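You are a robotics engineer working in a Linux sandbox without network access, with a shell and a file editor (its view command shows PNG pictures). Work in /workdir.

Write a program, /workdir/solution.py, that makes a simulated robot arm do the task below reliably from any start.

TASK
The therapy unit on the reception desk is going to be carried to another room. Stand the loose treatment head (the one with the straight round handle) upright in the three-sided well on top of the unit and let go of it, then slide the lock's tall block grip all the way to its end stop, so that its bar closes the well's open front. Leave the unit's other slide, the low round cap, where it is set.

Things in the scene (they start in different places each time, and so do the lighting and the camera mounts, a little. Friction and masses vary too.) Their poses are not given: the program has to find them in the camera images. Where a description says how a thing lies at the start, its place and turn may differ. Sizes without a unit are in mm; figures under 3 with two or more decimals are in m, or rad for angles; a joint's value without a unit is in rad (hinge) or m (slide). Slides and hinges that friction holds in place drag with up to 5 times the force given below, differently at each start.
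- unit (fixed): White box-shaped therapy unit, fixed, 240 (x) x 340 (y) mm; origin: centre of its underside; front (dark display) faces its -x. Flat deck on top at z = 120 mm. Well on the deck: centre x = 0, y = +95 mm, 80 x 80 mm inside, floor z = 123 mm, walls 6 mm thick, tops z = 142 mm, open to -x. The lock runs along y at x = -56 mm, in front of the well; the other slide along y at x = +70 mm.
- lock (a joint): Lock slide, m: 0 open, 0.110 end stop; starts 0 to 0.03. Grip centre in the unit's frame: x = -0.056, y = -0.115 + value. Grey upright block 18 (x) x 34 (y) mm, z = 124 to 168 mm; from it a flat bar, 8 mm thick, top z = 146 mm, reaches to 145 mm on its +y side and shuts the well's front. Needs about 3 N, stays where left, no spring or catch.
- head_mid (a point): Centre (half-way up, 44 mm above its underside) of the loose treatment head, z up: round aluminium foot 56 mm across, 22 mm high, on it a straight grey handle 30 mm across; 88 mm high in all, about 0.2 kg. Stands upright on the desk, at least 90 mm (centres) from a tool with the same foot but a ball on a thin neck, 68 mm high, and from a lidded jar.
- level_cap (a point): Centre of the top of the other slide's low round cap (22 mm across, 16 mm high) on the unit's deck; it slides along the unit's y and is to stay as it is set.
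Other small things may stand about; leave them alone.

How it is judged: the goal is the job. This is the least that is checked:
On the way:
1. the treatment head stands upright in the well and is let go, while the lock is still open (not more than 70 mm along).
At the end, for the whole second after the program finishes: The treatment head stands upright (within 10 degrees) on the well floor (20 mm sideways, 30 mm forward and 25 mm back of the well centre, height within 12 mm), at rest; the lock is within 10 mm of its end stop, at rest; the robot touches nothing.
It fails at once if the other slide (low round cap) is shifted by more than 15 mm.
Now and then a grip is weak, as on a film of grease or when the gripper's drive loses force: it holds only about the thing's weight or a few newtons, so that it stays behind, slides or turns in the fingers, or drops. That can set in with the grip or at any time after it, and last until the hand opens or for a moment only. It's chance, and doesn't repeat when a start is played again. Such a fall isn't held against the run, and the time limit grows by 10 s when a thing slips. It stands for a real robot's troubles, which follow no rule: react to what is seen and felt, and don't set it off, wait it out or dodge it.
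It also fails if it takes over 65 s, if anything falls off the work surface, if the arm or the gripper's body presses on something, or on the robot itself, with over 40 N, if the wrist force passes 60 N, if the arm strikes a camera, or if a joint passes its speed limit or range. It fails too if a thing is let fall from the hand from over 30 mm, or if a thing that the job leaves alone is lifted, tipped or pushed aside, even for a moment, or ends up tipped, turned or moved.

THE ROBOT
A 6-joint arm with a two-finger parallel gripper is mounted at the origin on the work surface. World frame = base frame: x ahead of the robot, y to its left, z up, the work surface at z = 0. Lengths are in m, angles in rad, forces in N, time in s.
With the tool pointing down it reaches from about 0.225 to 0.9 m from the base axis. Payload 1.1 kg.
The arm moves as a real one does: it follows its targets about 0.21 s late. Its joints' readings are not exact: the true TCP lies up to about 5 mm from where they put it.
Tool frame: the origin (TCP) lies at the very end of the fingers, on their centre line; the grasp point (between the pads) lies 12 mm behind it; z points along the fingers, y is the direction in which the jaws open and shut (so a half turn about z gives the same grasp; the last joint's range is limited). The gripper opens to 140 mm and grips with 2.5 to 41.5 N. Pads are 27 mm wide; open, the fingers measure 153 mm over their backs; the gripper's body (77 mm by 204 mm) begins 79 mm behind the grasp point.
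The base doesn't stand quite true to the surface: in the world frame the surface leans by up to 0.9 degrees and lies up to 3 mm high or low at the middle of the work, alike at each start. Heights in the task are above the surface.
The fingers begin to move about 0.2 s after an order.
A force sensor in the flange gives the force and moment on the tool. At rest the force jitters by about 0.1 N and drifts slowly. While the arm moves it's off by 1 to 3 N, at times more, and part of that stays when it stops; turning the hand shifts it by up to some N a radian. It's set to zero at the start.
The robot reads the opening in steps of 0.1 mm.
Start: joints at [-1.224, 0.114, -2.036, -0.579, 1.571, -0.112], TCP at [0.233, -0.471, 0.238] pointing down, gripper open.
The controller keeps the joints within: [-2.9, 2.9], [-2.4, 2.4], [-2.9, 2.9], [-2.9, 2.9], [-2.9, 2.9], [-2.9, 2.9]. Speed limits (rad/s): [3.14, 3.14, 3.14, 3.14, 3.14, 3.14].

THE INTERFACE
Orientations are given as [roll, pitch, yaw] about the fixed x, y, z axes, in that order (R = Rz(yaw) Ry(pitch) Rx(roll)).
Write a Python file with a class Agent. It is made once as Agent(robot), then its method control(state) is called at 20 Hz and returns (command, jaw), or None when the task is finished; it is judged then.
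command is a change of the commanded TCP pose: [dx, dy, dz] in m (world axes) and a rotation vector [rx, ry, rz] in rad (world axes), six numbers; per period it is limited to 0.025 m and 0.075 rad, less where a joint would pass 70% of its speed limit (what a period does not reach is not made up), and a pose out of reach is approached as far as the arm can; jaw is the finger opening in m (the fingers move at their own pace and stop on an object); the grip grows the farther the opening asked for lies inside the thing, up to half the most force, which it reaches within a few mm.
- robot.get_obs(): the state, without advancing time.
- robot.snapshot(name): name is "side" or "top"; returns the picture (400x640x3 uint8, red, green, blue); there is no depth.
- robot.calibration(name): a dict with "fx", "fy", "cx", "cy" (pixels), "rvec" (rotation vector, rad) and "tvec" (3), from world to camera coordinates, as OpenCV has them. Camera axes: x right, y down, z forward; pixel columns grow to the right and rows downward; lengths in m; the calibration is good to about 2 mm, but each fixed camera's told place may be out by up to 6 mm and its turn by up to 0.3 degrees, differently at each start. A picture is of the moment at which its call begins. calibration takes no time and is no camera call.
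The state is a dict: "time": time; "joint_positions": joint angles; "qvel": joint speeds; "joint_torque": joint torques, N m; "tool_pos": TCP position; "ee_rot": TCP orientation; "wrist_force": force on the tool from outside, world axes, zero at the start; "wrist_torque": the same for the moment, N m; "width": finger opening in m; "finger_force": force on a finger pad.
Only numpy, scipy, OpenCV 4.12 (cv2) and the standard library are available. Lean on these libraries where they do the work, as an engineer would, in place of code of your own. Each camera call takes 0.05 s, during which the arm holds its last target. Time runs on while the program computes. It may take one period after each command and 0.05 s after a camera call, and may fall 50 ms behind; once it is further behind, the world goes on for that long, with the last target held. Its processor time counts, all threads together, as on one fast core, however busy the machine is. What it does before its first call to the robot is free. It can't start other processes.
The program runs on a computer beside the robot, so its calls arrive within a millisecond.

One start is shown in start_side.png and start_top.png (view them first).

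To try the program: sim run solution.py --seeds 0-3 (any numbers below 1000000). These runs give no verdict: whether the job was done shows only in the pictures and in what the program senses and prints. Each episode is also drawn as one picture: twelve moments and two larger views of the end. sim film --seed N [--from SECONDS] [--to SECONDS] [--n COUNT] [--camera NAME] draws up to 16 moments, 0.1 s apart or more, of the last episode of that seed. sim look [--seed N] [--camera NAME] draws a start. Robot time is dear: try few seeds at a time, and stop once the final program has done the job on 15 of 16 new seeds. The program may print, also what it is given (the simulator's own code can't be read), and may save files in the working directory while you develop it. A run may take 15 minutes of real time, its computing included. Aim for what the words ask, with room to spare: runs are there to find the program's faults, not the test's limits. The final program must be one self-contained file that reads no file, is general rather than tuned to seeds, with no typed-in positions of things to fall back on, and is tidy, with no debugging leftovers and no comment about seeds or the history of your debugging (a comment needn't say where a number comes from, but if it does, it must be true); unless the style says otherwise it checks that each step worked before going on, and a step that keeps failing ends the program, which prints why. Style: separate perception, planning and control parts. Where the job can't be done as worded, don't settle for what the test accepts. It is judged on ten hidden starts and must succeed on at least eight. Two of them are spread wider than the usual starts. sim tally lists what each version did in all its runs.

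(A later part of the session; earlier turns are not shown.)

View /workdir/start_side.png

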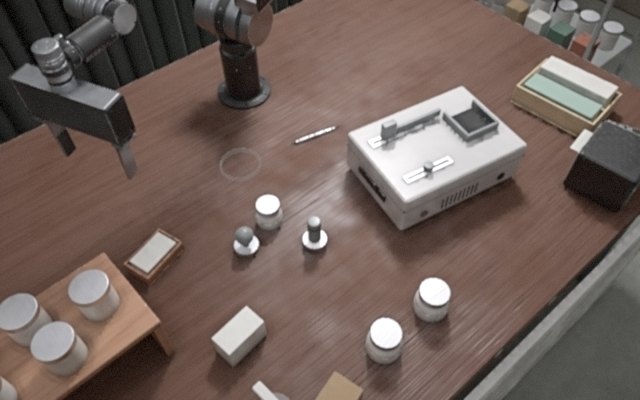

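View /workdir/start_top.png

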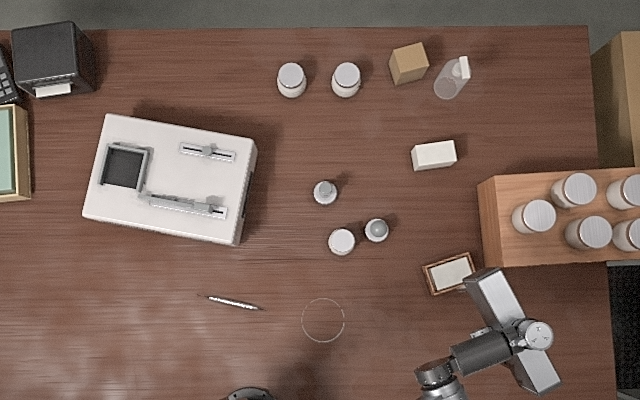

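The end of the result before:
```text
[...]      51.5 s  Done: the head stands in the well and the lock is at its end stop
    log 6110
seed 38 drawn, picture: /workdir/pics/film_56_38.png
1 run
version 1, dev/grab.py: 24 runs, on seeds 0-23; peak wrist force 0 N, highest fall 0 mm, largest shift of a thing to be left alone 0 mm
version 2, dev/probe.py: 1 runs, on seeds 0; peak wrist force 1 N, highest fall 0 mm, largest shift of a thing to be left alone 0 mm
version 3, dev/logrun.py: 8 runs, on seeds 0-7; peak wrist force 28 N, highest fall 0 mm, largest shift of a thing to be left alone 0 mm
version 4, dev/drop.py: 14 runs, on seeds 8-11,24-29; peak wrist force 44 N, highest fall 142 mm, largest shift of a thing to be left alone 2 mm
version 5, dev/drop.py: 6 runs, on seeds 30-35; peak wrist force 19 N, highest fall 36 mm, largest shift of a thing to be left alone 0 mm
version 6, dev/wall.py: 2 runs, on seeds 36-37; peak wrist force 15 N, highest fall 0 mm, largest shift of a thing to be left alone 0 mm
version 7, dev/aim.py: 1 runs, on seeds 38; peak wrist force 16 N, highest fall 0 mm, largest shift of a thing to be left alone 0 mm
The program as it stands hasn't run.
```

```bash
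cd /workdir; sed -n '1,48p;/^class Camera/,$p' solution.py | head -c 29500; awk 'length>120{print FILENAME": "FNR" long"}' solution.py; wc -l solution.py
```

```bash
cd /workdir; sed -n '/# The three steps/,$p' solution.py
```

```text
"""Stand the treatment head in the therapy unit's well, then slide the lock shut.

Perception fits the known shapes to image edges in both cameras, planning turns
the poses into hand poses and routes, control moves the arm under force guards,
and the Agent runs the steps and checks each of them.  Units: m, rad, N, s.
"""
from collections import namedtuple

import cv2
import numpy as np
from scipy import ndimage
from scipy.spatial.transform import Rotation

cv2.setNumThreads(1)

X, Y, UP = np.eye(3)

# The unit, in its own frame.
UNIT_HALF = np.array([0.120, 0.170])
DECK_Z = 0.120
WELL = np.array([0.0, 0.095, 0.123])        # centre of the well's floor
WELL_HALF, WALL, WALL_TOP = 0.040, 0.006, 0.142
LOCK_X, LOCK_Y0, LOCK_TRAVEL = -0.056, -0.115, 0.110
BLOCK_HALF, BLOCK_Z = np.array([0.009, 0.017]), (0.124, 0.168)
BAR_HALF, BAR_REACH, BAR_TOP = 0.004, 0.145, 0.146

# The treatment head and the ball tool.
FOOT_R, FOOT_H = 0.028, 0.022
HANDLE_R, HEAD_H = 0.015, 0.088
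LYING_DIP = np.arctan2(FOOT_R - HANDLE_R, HEAD_H - FOOT_H)      # of its axis, as it lies on foot and handle
BALL_R, BALL_TOOL_H = 0.019, 0.068

LEAST_REACH = 0.225         # of the arm, pointing down

# The hand, in a frame at the grasp point with z from the finger tips to the body.
TIP = 0.012
FINGER_HALF = np.array([0.0135, 0.00325])
BODY_HALF, BODY_Z = np.array([0.021, 0.102]), (0.079, 0.182)    # width and top as the pictures show them
PLATE_HALF = np.array([0.021, 0.096])                           # the bright plate on top of the body


class Setback(Exception):
    """A step went wrong and may be tried again."""


class Failure(Exception):
    """The job cannot go on."""

class Camera:
    """Pinhole model of a fixed camera."""

    def __init__(self, c):
        self.K = np.array([[c["fx"], 0, c["cx"]], [0, c["fy"], c["cy"]], [0, 0, 1]])
        self.R = cv2.Rodrigues(np.asarray(c["rvec"], float))[0]
        self.eye = -self.R.T @ np.ravel(c["tvec"])

    def project(self, points):
        p = (points - self.eye) @ (self.K @ self.R).T
        return p[..., :2] / p[..., 2:]

    def ray(self, pixel):
        return unit_vector(self.R.T @ np.linalg.solve(self.K, [*pixel, 1]))

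    def on_level(self, pixel, z):
        ray = self.ray(pixel)
        return self.eye + ray * (z - self.eye[2]) / ray[2]

    def across(self, pixel):
        """The matrix that keeps a vector's part across the pixel's ray."""
        return np.eye(3) - np.outer(self.ray(pixel), self.ray(pixel))

    def align(self, point, pixel):
        """Shift the model so that a known point falls on the pixel where it was seen."""
        self.eye = self.eye + self.across(pixel) @ (point - self.eye)


def triangulate(cameras, pixels):
    """The point nearest to the pixels' rays, and how far the rays miss each other."""
    rays = [(camera.across(pixel), camera.eye) for camera, pixel in zip(cameras, pixels)]
    point = np.linalg.solve(sum(across for across, _ in rays), sum(across @ eye for across, eye in rays))
    return point, sum(np.linalg.norm(across @ (point - eye)) for across, eye in rays)


class View:
    """One picture, prepared for fitting edges to it."""

    def __init__(self, picture, camera):
        self.camera = camera
        rgb = cv2.GaussianBlur(picture.astype(np.float32), (0, 0), 0.7)
        red, green, blue = cv2.split(cv2.log(rgb + 25))
        self.light = (red + green + blue) / 3
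        self.redness = red - (green + blue) / 2
        self.gradients = cv2.merge([cv2.Scharr(channel, cv2.CV_32F, dx, 1 - dx, scale=1 / 32)
                                    for channel in (np.exp(self.light) / 120, 2 * self.redness) for dx in (1, 0)])

    def edge_score(self, edges, shifts=((0, 0),)):
        """How well the edges match the picture (0 to 1), for each shift in pixels."""
        points, tangents = edges
        if len(points) < 8:
            return np.zeros(len(shifts))
        pixels = self.camera.project(points)
        tx, ty = unit_vector(self.camera.project(points + 1e-4 * tangents) - pixels).T.astype(np.float32)
        g = sample(self.gradients, pixels + np.asarray(shifts)[:, None])
        across = np.hypot(g[..., 0] * ty - g[..., 1] * tx, g[..., 2] * ty - g[..., 3] * tx)
        along = np.hypot(g[..., 0] * tx + g[..., 1] * ty, g[..., 2] * tx + g[..., 3] * ty)
        return (across ** 2 / (across ** 2 + 4 * along ** 2 + 1e-4) * across / (across + 0.06)).mean(1)

    def match(self, edges, anchor, reach):
        """Slide the edges up to `reach` pixels; return the best score and the anchor's pixel there."""
        best = np.zeros(2)
        for steps in (np.arange(-reach, reach + 1), np.linspace(-0.8, 0.8, 9)):
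            shifts = best + np.stack(np.meshgrid(steps, steps), -1).reshape(-1, 2)
            scores = self.edge_score(edges, shifts)
            best = shifts[scores.argmax()]
        return scores.max(), self.camera.project(anchor) + best

    def plan(self, image, z, cell):
        """A grid on a level plane in front of the arm's base, and the image's values on it."""
        x, y = np.meshgrid(np.arange(0.1, 0.95, cell), np.arange(-0.7, 0.7, cell), indexing="ij")
        grid = np.dstack([x, y, np.full_like(x, z)])
        return grid, sample(image, self.camera.project(grid))


class Sighting(namedtuple("Sighting", "point pixels scores miss")):
    """Where a shape's anchor lies, its pixels and scores in the top and side view, and the rays' miss."""

    def is_clear(self, least_score, least_mean=0.0, most_miss=0.025):
        return self.scores.min() > least_score and self.scores.mean() > least_mean and self.miss < most_miss


def sight(views, edges_from, anchor, reaches):
    """Fit the edges that `edges_from(eye)` gives in each view, and triangulate the anchor."""
    scores, pixels = zip(*[view.match(edges_from(view.camera.eye), anchor, reach)
                           for view, reach in zip(views, reaches)])
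    point, miss = triangulate([view.camera for view in views], pixels)
    return Sighting(point, pixels, np.array(scores), miss)


def guess_unit(top):
    """Rough frame of the unit: the best fit of a white deck with a dark well, at any turn."""
    cell, half = 0.006, 36
    grid, plan = top.plan(np.exp(top.light), DECK_Z, cell)
    steps = np.arange(-half, half + 1) * cell
    patch = np.dstack(np.meshgrid(steps, steps, indexing="ij"))
    fits = []
    for yaw in np.radians(np.arange(-180, 180, 4)):
        p = patch @ about(UP, yaw).as_matrix()[:2, :2]
        template = (np.abs(p) < UNIT_HALF).all(-1) & ~(np.abs(p - WELL[:2]) < WELL_HALF + WALL).all(-1)
        scores = cv2.matchTemplate(plan, template.astype(np.float32), cv2.TM_CCOEFF)
        _, score, _, (column, row) = cv2.minMaxLoc(scores)
        fits.append((score / template.std(), Frame(grid[row + half, column + half] * [1, 1, 0], about(UP, yaw))))
    return max(fits, key=lambda fit: fit[0])[1]


def sight_well(views, unit):
    """Fit the well's edges and the deck's rounded rim about a supposed frame of the unit."""
    rim = rectangle(unit, UNIT_HALF - 0.002, DECK_Z - 0.001)
    return sight(views, lambda eye: join([visible_edges(well_shape(unit), eye), *rim]), unit.world(WELL), (5, 12))


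def sight_head(views, base, reaches, axis=UP, screens=()):
    return sight(views, lambda eye: visible_edges(head_shape(base, axis), eye, screens), base, reaches)


def round_things(top, z):
    """Places on the desk at height z where the top view shows a pale disc as wide as the foot."""
    cell = 0.002
    steps = np.arange(-20, 21) * cell
    radius = np.hypot(*np.meshgrid(steps, steps))
    disc, ring = radius < FOOT_R, (radius > FOOT_R + 0.002) & (radius < FOOT_R + 0.011)
    grid, plan = top.plan(0.2 * top.light - top.redness, z + FOOT_H, cell)
    contrast = cv2.filter2D(plan, -1, disc / disc.sum() - ring / ring.sum())
    return peaks(grid, contrast, 21, 0.04) - FOOT_H * UP


def changed_places(top, earlier, unit):
    """Places on the desk or the deck where two top views differ by something of the head's size."""
    change = np.abs(np.exp(top.light) - np.exp(earlier.light)) / 120 + 2 * np.abs(top.redness - earlier.redness)
    change = cv2.GaussianBlur(change, (0, 0), 8)
    places = []
    for z, on_deck in ((0, False), (DECK_Z, True)):
        found = peaks(*top.plan(change, unit.origin[2] + z + FOOT_R, 0.004), 15, 0.1) - FOOT_R * UP
        inside = (np.abs(unit.local(found)[:, :2]) < UNIT_HALF).all(1)
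        places += list(found[(inside == on_deck) & (np.hypot(*found.T[:2]) > LEAST_REACH)][:3])
    return places


def fit_lying_head(views, place):
    """Scores, base and axis of a head lying about a place: fitted in the top view, checked in the side view."""
    top, side = views
    height = place[2] + FOOT_R * np.cos(LYING_DIP) + FOOT_H * np.sin(LYING_DIP)
    middle, axis = place + FOOT_R * UP, about(Y, LYING_DIP).apply(X)

    def match(view, axis, reach):
        base = middle - HEAD_H / 2 * axis
        return view.match(visible_edges(head_shape(base, axis), view.camera.eye), base, reach)

    for turns, reach in ((range(0, 360, 15), 12), (range(-9, 10, 3), 4), (range(-2, 3), 3)):
        axes = about(UP, np.radians(turns)[:, None]).apply(axis)
        (score, pixel), axis = max(((match(top, a, reach), a) for a in axes), key=lambda fit: fit[0][0])
        base = top.camera.on_level(pixel, height)
        middle = base + HEAD_H / 2 * axis
    return np.array([score, match(side, axis, 3)[0]]), base, axis


def fit_leaning_head(views, place):
    """Scores, base and axis of a head that leans on something about a place, refined from coarse to fine."""
    base, axis = place, UP
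    for step, reach in ((0.3, 12), (0.1, 4), (0.035, 3)):
        tilts = step * np.array([[i, j, 0] for i in range(-2, 3) for j in range(-2, 3) if abs(i * j) < 4])
        middle, axes = base + HEAD_H / 2 * axis, Rotation.from_rotvec(tilts).apply(axis)
        head, axis = max(((sight_head(views, middle - HEAD_H / 2 * a, (reach, reach), a), a) for a in axes),
                         key=lambda fit: fit[0].scores.sum())
        base = head.point
    return head.scores * (head.miss < 0.007), base, axis


class Vision:
    """Finds the things in the two fixed cameras and keeps the cameras aligned with the arm."""

    def __init__(self, robot):
        self.robot = robot
        self.cameras = [Camera(robot.calibration(name)) for name in ("top", "side")]
        self.views = self.first_top = self.well_pixels = self.unit_rotation = None
        self.aligned = False

    def look(self):
        side, top = self.robot.snapshot("side"), self.robot.snapshot("top")
        self.views = [View(picture, camera) for picture, camera in zip((top, side), self.cameras)]

    def locate(self, pixels):
        return triangulate(self.cameras, pixels)[0]

    @property
    def unit(self):
        return Frame(self.locate(self.well_pixels) - self.unit_rotation.apply(WELL), self.unit_rotation)

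    def align_to_hand(self, hand):
        """Take out the local error between each camera and the arm's readings, if the hand's top is seen."""
        body_ends = rectangle(hand, BODY_HALF, BODY_Z[1])[1::2]
        points, tangents = join(rectangle(hand, PLATE_HALF, BODY_Z[1]) + body_ends)
        clear_of_wrist = np.abs(hand.local(points)[:, 1]) > 0.04
        centre = hand.world(BODY_Z[1] * UP)
        plate = sight(self.views, lambda eye: (points[clear_of_wrist], tangents[clear_of_wrist]), centre, (11, 11))
        if plate.is_clear(0.38):
            for camera, pixel in zip(self.cameras, plate.pixels):
                camera.align(centre, pixel)
            self.aligned = True

    def find_unit(self):
        """Whether the unit is found; its pose and the top view are kept."""
        guess = guess_unit(self.views[0])
        turns = [about(UP, yaw) * guess.rotation for yaw in np.radians(np.arange(-4, 4.1, 0.5))]
        well, turn = max(((sight_well(self.views, Frame(guess.origin, turn)), turn) for turn in turns),
                         key=lambda pair: pair[0].scores.sum())
        self.well_pixels, self.unit_rotation, self.first_top = well.pixels, turn, self.views[0]
        return well.is_clear(0.4)

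    def find_standing_head(self):
        """Sighting of the head standing on the desk or the deck, or None."""
        top, side = self.views
        unit = self.unit
        round_fits = [sight_head(self.views, base, (4, 10)) for base in round_things(top, unit.origin[2])[:25]]
        moved_fits = [sight_head(self.views, base, (12, 12)) for base in changed_places(top, self.first_top, unit)]
        fits = [head for head in round_fits if head.is_clear(0.35, 0.45)]
        fits += [head for head in moved_fits if head.is_clear(0.26, 0.37)]
        for head in sorted(fits, key=lambda head: -head.scores.sum()):
            as_ball, _ = side.match(visible_edges(ball_tool_shape(head.point), side.camera.eye), head.point, 6)
            if head.scores[1] > as_ball:
                return head
        return None

    def find_fallen_head(self):
        """Base and axis of the head lying or leaning where the scene has changed, or None."""
        unit, fits = self.unit, []
        for place in changed_places(self.views[0], self.first_top, unit):
            fits.append(fit_lying_head(self.views, place))
            if unit.local(place)[2] > DECK_Z / 2:
                fits.append(fit_leaning_head(self.views, place))
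        fits = [fit for fit in fits if (fit[0] > (0.42, 0.2)).all()]
        return max(fits, key=lambda fit: fit[0].sum())[1:] if fits else None

    def head_is_stowed(self):
        """Whether the head stands upright on the well's floor, clear of the bar's path."""
        unit = self.unit
        head = sight_head(self.views, unit.world(WELL), (9, 9), screens=well_shape(unit)[1:])
        x, y, z = unit.local(head.point) - WELL
        return head.is_clear(0.28, 0.4) and -0.022 < x < 0.016 and abs(y) < 0.016 and abs(z) < 0.008

    def held_depth(self, hand, depths):
        """Which of the depths below the grasp point the held head's underside is at, by the side view."""
        side, middle = self.views[1], np.median(depths)
        foot, handle = head_shape(hand.origin - middle * UP)
        points, tangents = visible_edges([foot], side.camera.eye, [handle, *hand_shape(hand, 2 * HANDLE_R)])
        sideways = [(column, 0) for column in range(-3, 4)]
        scores = [side.edge_score((points + (middle - depth) * UP, tangents), sideways).max() for depth in depths]
        return depths[np.argmax(scores)]

    def held_base(self, hand, depths):
        """The base of the head that hangs near one of the depths below the grasp point, if both cameras see it."""
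        screens = hand_shape(hand, 2 * HANDLE_R)
        fits = [sight_head(self.views, hand.origin - depth * UP, (11, 11), screens=screens) for depth in depths]
        fits = [head for head in fits if head.is_clear(0.3, most_miss=0.008)]
        return max(fits, key=lambda head: head.scores.sum()).point if fits else None

    def lock_value(self):
        """How far along the lock is, from the block's top and the edges that cross its travel."""
        unit, values = self.unit, np.arange(-0.01, LOCK_TRAVEL + 0.011, 0.001)
        travel, scores = unit.rotation.apply(Y), 0
        for view, pixel in zip(self.views, self.well_pixels):
            points, tangents = visible_edges(lock_shape(unit, LOCK_TRAVEL / 2), view.camera.eye)
            keep = (np.abs(tangents @ travel) < 0.5) | (unit.local(points)[:, 2] > BAR_TOP + 0.002)
            at_zero, shift = points[keep] - LOCK_TRAVEL / 2 * travel, [pixel - view.camera.project(unit.world(WELL))]
            scores += np.ravel([view.edge_score((at_zero + value * travel, tangents[keep]), shift) for value in values])
        return values[scores.argmax()]


# -------------------------------------------------------------------- planning
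# Hand poses are frames at the grasp point; with no rotation the hand points down, its jaws along y.

GRASP_DEPTH = 0.050         # from the grasp point to the held head's underside
OPENING = 0.058
NARROW_OPENING = 0.046      # about a lying head
CAGE_OPENING = 0.040        # lets go of a lying head but keeps it from rolling away
TRAVEL_Z = 0.247            # the empty hand passes over everything, the stowed head included
CARRY_Z = 0.166             # the carried head's underside, in the unit's frame
LANE_X = 0.003              # the free strip of deck between the two slides
REST_POINT = np.array([LANE_X, -0.04, DECK_Z])      # where the head is set down for a new grip
STOW_POINT = WELL - 0.005 * X       # between the back wall and the bar
PUSH_Z = 0.154
LEAN = np.radians(50)       # of the hand, as it grips a lying head to roll it upright


def axial_grasp(unit, base, axis=UP):
    """A grasp down the handle, jaws along the unit's x: the body lies alongside the unit and hides little."""
    tilt, _ = Rotation.align_vectors([axis], [UP])
    return Frame(base + GRASP_DEPTH * axis, tilt * unit.rotation * about(UP, -np.pi / 2))


def lying_grasp(unit, base, axis):
    """A grasp from above on a lying head's handle, and the turn that then points the handle along the unit's -y.

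    Of the two equal grasps it takes the one that keeps the last joint in range through that turn,
    and it tips the hand about the handle as far as the body needs to clear the unit.
    """
    heading = unit.rotation.inv().apply(axis)
    turn = np.arctan2(-heading[0], -heading[1])
    level = unit.rotation * about(UP, np.copysign(np.pi / 2, turn) - turn)
    housing = Box(unit, [0, 0], UNIT_HALF + 0.005, (0, DECK_Z + 0.005))
    for tip in np.radians([0, 10, -10, 18, -18, 26, -26]):
        hand = Frame(base + GRASP_DEPTH * axis + 0.004 * UP, about(axis, tip) * level)
        points, _ = join([edge for part in hand_shape(hand, NARROW_OPENING) for edge in part.edges()])
        if not housing.contains(points).any():
            return hand, about(UP, turn) * level
    raise Failure("the head lies too close to the unit to be gripped")


def carry_point(unit, local_xy, depth=GRASP_DEPTH):
    """The grasp point that holds the head at the carrying height over a place in the unit's frame."""
    return unit.world([*local_xy[:2], CARRY_Z + depth])


def route_to_lane(unit, point):
    """Places in the unit's frame that lead from `point` to the lane, around the ends of the slides."""
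    x, y, _ = unit.local(point)
    mouth = -UNIT_HALF[1] - 0.025
    if y < mouth:
        return [[LANE_X, mouth]]
    return [[LANE_X, y]] if abs(x - LANE_X) < 0.04 else [[x, mouth], [LANE_X, mouth]]


def push_point(unit, value, z=PUSH_Z):
    """The grasp point at which the back of the shut fingers touches the block when the lock is at `value`."""
    return unit.world([LOCK_X, LOCK_Y0 + value - BLOCK_HALF[1] - 2 * FINGER_HALF[1], z])


def viewing_point(unit):
    """A place beside the unit from which the arm hides neither the well nor the lock."""
    return unit.world([LOCK_X - 0.04, -UNIT_HALF[1] - 0.13, TRAVEL_Z])


# --------------------------------------------------------------------- control

PERIOD = 0.05
TOUCH = 5.5                 # rise in force that marks a contact
TOOL_TO_HAND = about(X, np.pi)


class Arm:
    """Motions of the hand, as generators that yield one (command, jaw) per period."""

    def __init__(self, state):
        self.state, self.jaw = state, state["width"]
        self.target = self.hand

    @property
    def hand(self):
        rotation = Rotation.from_euler("xyz", self.state["ee_rot"]) * TOOL_TO_HAND
        return Frame(self.state["tool_pos"] + rotation.apply(TIP * UP), rotation)

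    def step(self, point, rotation):
        before, self.target = self.target, Frame(point, rotation)
        shift = self.target.world(-TIP * UP) - before.world(-TIP * UP)
        yield np.r_[shift, (rotation * before.rotation.inv()).as_rotvec()], self.jaw

    def follow(self, poses, stop, settle):
        """One pose a period, then hold; if `stop` comes true, draw the target back to the arm and return False."""
        for pose in [*poses, *poses[-1:] * round(settle / PERIOD)]:
            if stop and stop():
                lag = np.clip(self.hand.origin - self.target.origin, -0.014, 0.014)
                yield from self.step(self.target.origin + lag, self.target.rotation)
                return False
            yield from self.step(*pose)
        return True

    def wait(self, seconds):
        yield from self.follow([self.target], None, seconds - PERIOD)

    def move(self, goal, rotation=None, speed=0.25, stop=None, settle=0.35):
        """A smooth straight move at a mean speed; False if `stop` cut it short."""
        start, start_rotation = self.target
        swing = np.zeros(3) if rotation is None else (rotation * start_rotation.inv()).as_rotvec()
        distance = np.linalg.norm(goal - start)
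        seconds = max(distance / speed, np.linalg.norm(swing) / 0.8, 2.2 * np.sqrt(distance), 0.2)
        u = np.linspace(0, 1, round(seconds / PERIOD) + 1)[1:]
        poses = [(start + s * (goal - start), about(swing, s) * start_rotation) for s in u * u * (3 - 2 * u)]
        return (yield from self.follow(poses, stop, settle))

    def creep(self, goal, speed, stop):
        """A straight move at a steady speed; False if `stop` cut it short."""
        start, rotation = self.target
        steps = max(1, round(np.linalg.norm(goal - start) / speed / PERIOD))
        return (yield from self.follow([(p, rotation) for p in np.linspace(start, goal, steps + 1)[1:]], stop, 0.3))

    def at_height(self, z):
        return np.r_[self.target.origin[:2], z]

    def travel(self, goal, rotation):
        """Up to the travelling height, across, and to the goal."""
        if self.target.origin[2] < TRAVEL_Z - 0.02:
            yield from self.move(self.at_height(TRAVEL_Z), settle=0.1)
        yield from self.move(np.r_[goal[:2], TRAVEL_Z], rotation, settle=0)
        if not (yield from self.move(goal, speed=0.15, stop=self.pressing(-UP, TOUCH + 2))):
            raise Setback("the hand met something on the way down")
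        if self.is_off_target():        # the controller drops what a period cannot reach
            yield from self.wait(0.4)
            self.target = self.hand
            yield from self.move(goal, rotation, speed=0.05)
            if self.is_off_target():
                raise Setback("the arm does not reach its goal")

    def is_off_target(self):
        (point, rotation), (aim, aim_rotation) = self.hand, self.target
        return np.linalg.norm(point - aim) > 0.005 or (rotation * aim_rotation.inv()).magnitude() > 0.04

    def set_jaw(self, opening):
        """Order an opening and wait for the fingers to stop."""
        self.jaw = opening
        yield from self.wait(0.35)
        for _ in range(20):
            before = self.state["width"]
            yield from self.wait(0.1)
            if abs(self.state["width"] - before) < 0.0003:
                return

    def pressing(self, direction, limit):
        """A test that the hand presses along `direction` with `limit` more than it does now."""
        tare = np.array(self.state["wrist_force"])
        return lambda: (tare - self.state["wrist_force"]) @ direction > limit


# ------------------------------------------------------------------------ task

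ATTEMPTS = 4
GRIP_ORDER = 0.015          # far enough inside the handle for the full grip
FIRM_GRIP = 16.0            # least pad force of a sound grip
SLIP = 0.013                # a slide in the fingers that calls for a new grip
MAX_PUSH = 25.0
STOP_PUSH = 7.0             # rise over the lock's drag that marks its end stop


class Agent:
    def __init__(self, robot):
        self.vision = Vision(robot)
        self.arm = Arm(robot.get_obs())
        self.home = self.arm.hand
        self.steps = self.run()

    def control(self, state):
        self.arm.state = state
        try:
            return next(self.steps, None)
        except Failure as reason:
            self.say(f"Stopped: {reason}")
            return None

    def say(self, text):
        print(f"{self.arm.state['time']:5.1f} s  {text}")

    def run(self):
        yield from self.insist(self.survey, "find the unit")
        yield from self.insist(self.stow_head, "stand the head in the well")
        yield from self.insist(self.close_lock, "close the lock")
        self.say("Done: the head stands in the well and the lock is at its end stop")

    def insist(self, step, what):
        """Repeat a step until it goes through."""
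        for attempt in range(ATTEMPTS):
            try:
                return (yield from step(attempt))
            except Setback as reason:
                self.say(f"Setback: {reason}")
        raise Failure(f"could not {what} in {ATTEMPTS} attempts")

    # The three steps of the job.

    def survey(self, attempt):
        yield from self.arm.wait(0.1)
        self.vision.look()
        if not self.vision.find_unit():
            raise Setback("the unit is not seen")

    def stow_head(self, attempt):
        arm, vision = self.arm, self.vision
        arm.jaw = OPENING
        if attempt:
            yield from arm.travel(*self.home)
            vision.look()
        if not vision.head_is_stowed():
            if standing := vision.find_standing_head():
                yield from self.fetch_standing(standing)
            elif fallen := vision.find_fallen_head():
                base, axis = fallen
                self.say(f"The head is {np.degrees(np.arccos(axis[2])):.0f} degrees from upright: standing it up")
                yield from (self.fetch_leaning if axis[2] > 0 else self.fetch_lying)(base, axis)
            else:
                raise Setback("the head is not seen")
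            yield from self.renew_failed_grip()
            yield from self.carry(STOW_POINT, self.measure_depth())
            yield from self.set_in_well()
        yield from self.step_back()
        if not vision.head_is_stowed():
            raise Setback("the head does not stand in the well")

    def close_lock(self, attempt):
        """Push the block to its end stop with the shut fingers, then check by sight."""
        arm, vision = self.arm, self.vision
        unit, value = vision.unit, vision.lock_value()
        arm.jaw = 0.0
        yield from arm.travel(push_point(unit, value - 0.02, BLOCK_Z[1] + TIP + 0.015), unit.rotation)
        landed = arm.pressing(-UP, TOUCH)
        if (yield from arm.move(push_point(unit, value - 0.02), speed=0.04, stop=landed, settle=0.2)):
            yield from self.push_to_stop(unit, value)
        yield from self.step_back()
        if not vision.head_is_stowed():
            raise Failure("the head no longer stands in the well")
        value = vision.lock_value()
        if value < LOCK_TRAVEL - 0.005:
            raise Setback(f"the lock is only {value * 1000:.0f} mm along")

    def push_to_stop(self, unit, value):
        """Push from behind the block, the last part slowly, until the force rises above the lock's drag."""
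        arm, ahead, nearly = self.arm, unit.rotation.apply(Y), LOCK_TRAVEL - 0.016
        at_stop = overload = arm.pressing(ahead, MAX_PUSH)
        if value < nearly - 0.01:       # room enough to feel the drag first
            yield from arm.creep(push_point(unit, nearly), 0.04, overload)
            at_stop = arm.pressing(ahead, STOP_PUSH)
        yield from arm.creep(push_point(unit, LOCK_TRAVEL + 0.018), 0.01, lambda: at_stop() or overload())
        yield from arm.move(arm.target.origin - 0.015 * ahead, settle=0.1)

    # What the hand feels and the cameras see of the grip.

    def head_is_gone(self):
        return self.arm.state["width"] < 2 * HANDLE_R - 0.005

    def grip_is_weak(self):
        return self.head_is_gone() or self.arm.state["finger_force"] < FIRM_GRIP

    def check_held(self):
        if self.head_is_gone():
            raise Setback("the head slipped out of the fingers")

    def measure_depth(self):
        """How far the held head's underside hangs below the grasp point."""
        self.check_held()
        self.vision.look()
        return self.vision.held_depth(self.arm.hand, np.arange(GRASP_DEPTH - 0.008, HEAD_H + TIP, 0.002))

    def grip_has_failed(self):
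        return self.grip_is_weak() or self.measure_depth() > GRASP_DEPTH + SLIP

    # Handling the head.

    def hover(self, point, rotation):
        """Bring the hand to a place above the head and align the cameras with it there."""
        yield from self.arm.travel(point, rotation)
        self.vision.look()
        self.vision.align_to_hand(self.arm.hand)
        if not self.vision.aligned:
            raise Setback("the cameras do not see the hand")

    def grip(self, point):
        """Move the open fingers to either side of the handle and close them."""
        arm = self.arm
        if not (yield from arm.move(point, speed=0.05, stop=arm.pressing(-UP, TOUCH), settle=0.2)):
            raise Setback("the fingers met something on the way down")
        opening = arm.jaw
        yield from arm.set_jaw(GRIP_ORDER)
        if abs(arm.state["width"] - 2 * HANDLE_R) > 0.0013:
            yield from arm.set_jaw(opening)
            raise Setback("the fingers did not close squarely on the handle")

    def shift(self, goal, rotation=None, speed=0.2, settle=0):
        """Move through free space, watching that the head stays in the fingers."""
        yield from self.arm.move(goal, rotation, speed, self.head_is_gone, settle)
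        self.check_held()

    def lower(889 solution.py
```

```text
    # The three steps of the job.

    def survey(self, attempt):
        yield from self.arm.wait(0.1)
        self.vision.look()
        if not self.vision.find_unit():
            raise Setback("the unit is not seen")

    def stow_head(self, attempt):
        arm, vision = self.arm, self.vision
        arm.jaw = OPENING
        if attempt:
            yield from arm.travel(*self.home)
            vision.look()
        if not vision.head_is_stowed():
            if standing := vision.find_standing_head():
                yield from self.fetch_standing(standing)
            elif fallen := vision.find_fallen_head():
                base, axis = fallen
                self.say(f"The head is {np.degrees(np.arccos(axis[2])):.0f} degrees from upright: standing it up")
                yield from (self.fetch_leaning if axis[2] > 0 else self.fetch_lying)(base, axis)
            else:
                raise Setback("the head is not seen")
            yield from self.renew_failed_grip()
            yield from self.carry(STOW_POINT, self.measure_depth())
            yield from self.set_in_well()
        yield from self.step_back()
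        if not vision.head_is_stowed():
            raise Setback("the head does not stand in the well")

    def close_lock(self, attempt):
        """Push the block to its end stop with the shut fingers, then check by sight."""
        arm, vision = self.arm, self.vision
        unit, value = vision.unit, vision.lock_value()
        arm.jaw = 0.0
        yield from arm.travel(push_point(unit, value - 0.02, BLOCK_Z[1] + TIP + 0.015), unit.rotation)
        landed = arm.pressing(-UP, TOUCH)
        if (yield from arm.move(push_point(unit, value - 0.02), speed=0.04, stop=landed, settle=0.2)):
            yield from self.push_to_stop(unit, value)
        yield from self.step_back()
        if not vision.head_is_stowed():
            raise Failure("the head no longer stands in the well")
        value = vision.lock_value()
        if value < LOCK_TRAVEL - 0.005:
            raise Setback(f"the lock is only {value * 1000:.0f} mm along")

    def push_to_stop(self, unit, value):
        """Push from behind the block, the last part slowly, until the force rises above the lock's drag."""
        arm, ahead, nearly = self.arm, unit.rotation.apply(Y), LOCK_TRAVEL - 0.016
        at_stop = overload = arm.pressing(ahead, MAX_PUSH)
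        if value < nearly - 0.01:       # room enough to feel the drag first
            yield from arm.creep(push_point(unit, nearly), 0.04, overload)
            at_stop = arm.pressing(ahead, STOP_PUSH)
        yield from arm.creep(push_point(unit, LOCK_TRAVEL + 0.018), 0.01, lambda: at_stop() or overload())
        yield from arm.move(arm.target.origin - 0.015 * ahead, settle=0.1)

    # What the hand feels and the cameras see of the grip.

    def head_is_gone(self):
        return self.arm.state["width"] < 2 * HANDLE_R - 0.005

    def grip_is_weak(self):
        return self.head_is_gone() or self.arm.state["finger_force"] < FIRM_GRIP

    def check_held(self):
        if self.head_is_gone():
            raise Setback("the head slipped out of the fingers")

    def measure_depth(self):
        """How far the held head's underside hangs below the grasp point."""
        self.check_held()
        self.vision.look()
        return self.vision.held_depth(self.arm.hand, np.arange(GRASP_DEPTH - 0.008, HEAD_H + TIP, 0.002))

    def grip_has_failed(self):
        return self.grip_is_weak() or self.measure_depth() > GRASP_DEPTH + SLIP

    # Handling the head.

    def hover(self, point, rotation):
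        """Bring the hand to a place above the head and align the cameras with it there."""
        yield from self.arm.travel(point, rotation)
        self.vision.look()
        self.vision.align_to_hand(self.arm.hand)
        if not self.vision.aligned:
            raise Setback("the cameras do not see the hand")

    def grip(self, point):
        """Move the open fingers to either side of the handle and close them."""
        arm = self.arm
        if not (yield from arm.move(point, speed=0.05, stop=arm.pressing(-UP, TOUCH), settle=0.2)):
            raise Setback("the fingers met something on the way down")
        opening = arm.jaw
        yield from arm.set_jaw(GRIP_ORDER)
        if abs(arm.state["width"] - 2 * HANDLE_R) > 0.0013:
            yield from arm.set_jaw(opening)
            raise Setback("the fingers did not close squarely on the handle")

    def shift(self, goal, rotation=None, speed=0.2, settle=0):
        """Move through free space, watching that the head stays in the fingers."""
        yield from self.arm.move(goal, rotation, speed, self.head_is_gone, settle)
        self.check_held()

    def lower(self, near, lowest):
        """Lower the held head, quickly to the height `near`, then slowly until it touches."""
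        arm = self.arm
        touched = arm.pressing(-UP, TOUCH)

        def stop():
            return touched() or self.head_is_gone()

        if arm.target.origin[2] > near:
            yield from arm.move(arm.at_height(near), speed=0.15, stop=stop, settle=0)
        yield from arm.creep(arm.at_height(lowest), 0.02, stop)

    def pick_up(self, base):
        """Lift the standing head to the carrying height, gripping anew if the grip fails."""
        arm, unit = self.arm, self.vision.unit
        grasp = base + GRASP_DEPTH * UP
        for _ in range(ATTEMPTS):
            yield from self.grip(grasp)
            for goal in (grasp + 2 * SLIP * UP, carry_point(unit, unit.local(base))):
                lifted = yield from arm.move(goal, speed=0.15, stop=self.grip_is_weak, settle=0.25)
                if not lifted or self.grip_has_failed():
                    break
            else:
                return
            yield from self.put_down(base)
        raise Setback("the grip keeps failing")

    def put_down(self, base):
        """Stand a badly held head on the place below it, and let go."""
        depth = self.measure_depth()
        self.say("The head is not held soundly: setting it down for a new grip")
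        yield from self.lower(base[2] + depth + 0.012, base[2] + GRASP_DEPTH - 0.004)
        self.check_held()
        yield from self.arm.set_jaw(OPENING)

    def carry(self, local_xy, depth=GRASP_DEPTH, settle=0.35):
        """Take the head to above a place in the unit's frame, higher by as much as it hangs lower."""
        arm = self.arm
        goal = carry_point(self.vision.unit, local_xy, max(depth, GRASP_DEPTH))
        for _ in range(ATTEMPTS):
            if goal[2] > arm.target.origin[2] + SLIP / 2:
                yield from self.shift(arm.at_height(goal[2]), speed=0.05, settle=0.1)
            blocked = arm.pressing(unit_vector(goal - arm.hand.origin), TOUCH + 1)
            arrived = yield from arm.move(goal, speed=0.2, stop=lambda: blocked() or self.head_is_gone(), settle=settle)
            self.check_held()
            if arrived:
                return
            self.say("The carried head met something: going higher")
            goal[2] += 0.02
        raise Failure("the way to the well stays blocked")

    def carry_to_rest_point(self):
        for place in route_to_lane(self.vision.unit, self.arm.target.origin):
            yield from self.carry(place, settle=0)
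        yield from self.carry(REST_POINT)

    def fetch_standing(self, head):
        """Pick the standing head up and bring it above the rest point."""
        arm, vision = self.arm, self.vision
        grasp = axial_grasp(vision.unit, vision.locate(head.pixels))
        yield from self.hover(grasp.origin + 0.09 * UP, grasp.rotation)
        unit, base = vision.unit, vision.locate(head.pixels)
        yield from arm.move(base + (HEAD_H + TIP + 0.015) * UP, settle=0.1)
        yield from self.pick_up(base)
        yield from self.carry_to_rest_point()

    def fetch_leaning(self, base, axis):
        """Draw the leaning head out along its axis, turn it upright and bring it above the rest point."""
        unit = self.vision.unit
        grasp = axial_grasp(unit, base, axis)
        yield from self.arm.travel(grasp.world(0.07 * UP), grasp.rotation)
        yield from self.grip(grasp.origin)
        yield from self.shift(grasp.origin + 0.025 * UP, speed=0.1)
        yield from self.shift(carry_point(unit, unit.local(grasp.origin)), axial_grasp(unit, base).rotation, settle=0.3)
        yield from self.carry_to_rest_point()

    def fetch_lying(self, base, axis):
        """Pick the fallen head up from above, turn it along the lane and roll it upright at the rest point."""
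        arm, unit = self.arm, self.vision.unit
        arm.jaw = NARROW_OPENING
        grasp, along_lane = lying_grasp(unit, base, axis)
        yield from arm.travel(grasp.world(0.09 * UP), grasp.rotation)
        yield from self.grip(grasp.origin)
        yield from self.shift(grasp.world(0.03 * UP), speed=0.1)
        yield from self.shift(carry_point(unit, unit.local(grasp.origin)), speed=0.15)
        for place in route_to_lane(unit, grasp.origin):
            yield from self.shift(carry_point(unit, place), along_lane, settle=0.3)
        yield from self.carry(REST_POINT)
        yield from self.roll_upright()

    def roll_upright(self):
        """Lay the head on the deck, grip it anew with the hand leaning back, and swing the hand over."""
        arm, unit = self.arm, self.vision.unit
        deck, across = unit.world(REST_POINT)[2], unit.rotation.apply(X)
        yield from self.lower(deck + FOOT_R + 0.02, deck + HANDLE_R)
        laid = not self.head_is_gone() and arm.hand.origin[2] < deck + FOOT_R + 0.012
        yield from arm.set_jaw(CAGE_OPENING)
        if not laid:
            raise Setback("the head turned or slipped in the fingers")
        yield from arm.move(arm.target.origin, about(across, LEAN) * arm.target.rotation, settle=0.2)
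        yield from self.grip(arm.target.origin)
        yield from self.shift(arm.target.origin + 0.025 * UP, speed=0.1)
        upright = about(across, -np.pi / 2 - LYING_DIP) * arm.target.rotation
        yield from self.shift(carry_point(unit, REST_POINT), upright, settle=0.35)

    def renew_failed_grip(self):
        """Above the rest point: if the grip has failed on the way, set the head down and grip it again."""
        if self.grip_has_failed():
            rest = self.vision.unit.world(REST_POINT)
            yield from self.put_down(rest)
            yield from self.pick_up(rest)

    def set_in_well(self):
        """Centre the head over the well by sight, lower it until it stands, and let go."""
        arm, vision = self.arm, self.vision
        floor, above = vision.unit.world(STOW_POINT), arm.target.origin[2]
        for _ in range(2):
            vision.look()
            base = vision.held_base(arm.hand, GRASP_DEPTH + np.array([0, 0.015, 0.03]))
            goal = floor + (GRASP_DEPTH * UP if base is None else arm.hand.origin - base)
            yield from arm.move(np.r_[goal[:2], above], settle=0.1)
            yield from self.lower(above, floor[2] + GRASP_DEPTH - 0.012)
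            self.check_held()
            if arm.hand.origin[2] < goal[2] + 0.01:
                yield from arm.set_jaw(OPENING)
                return
            self.say("The head touched above the well's floor: lifting it again")
            yield from self.shift(arm.at_height(above), speed=0.05, settle=0.35)
        yield from self.carry(REST_POINT, self.measure_depth())
        yield from self.put_down(vision.unit.world(REST_POINT))
        raise Setback("the head does not go down into the well")

    def step_back(self):
        """Go to where the well and the lock can be seen, and look."""
        yield from self.hover(viewing_point(self.vision.unit), self.vision.unit.rotation)
```

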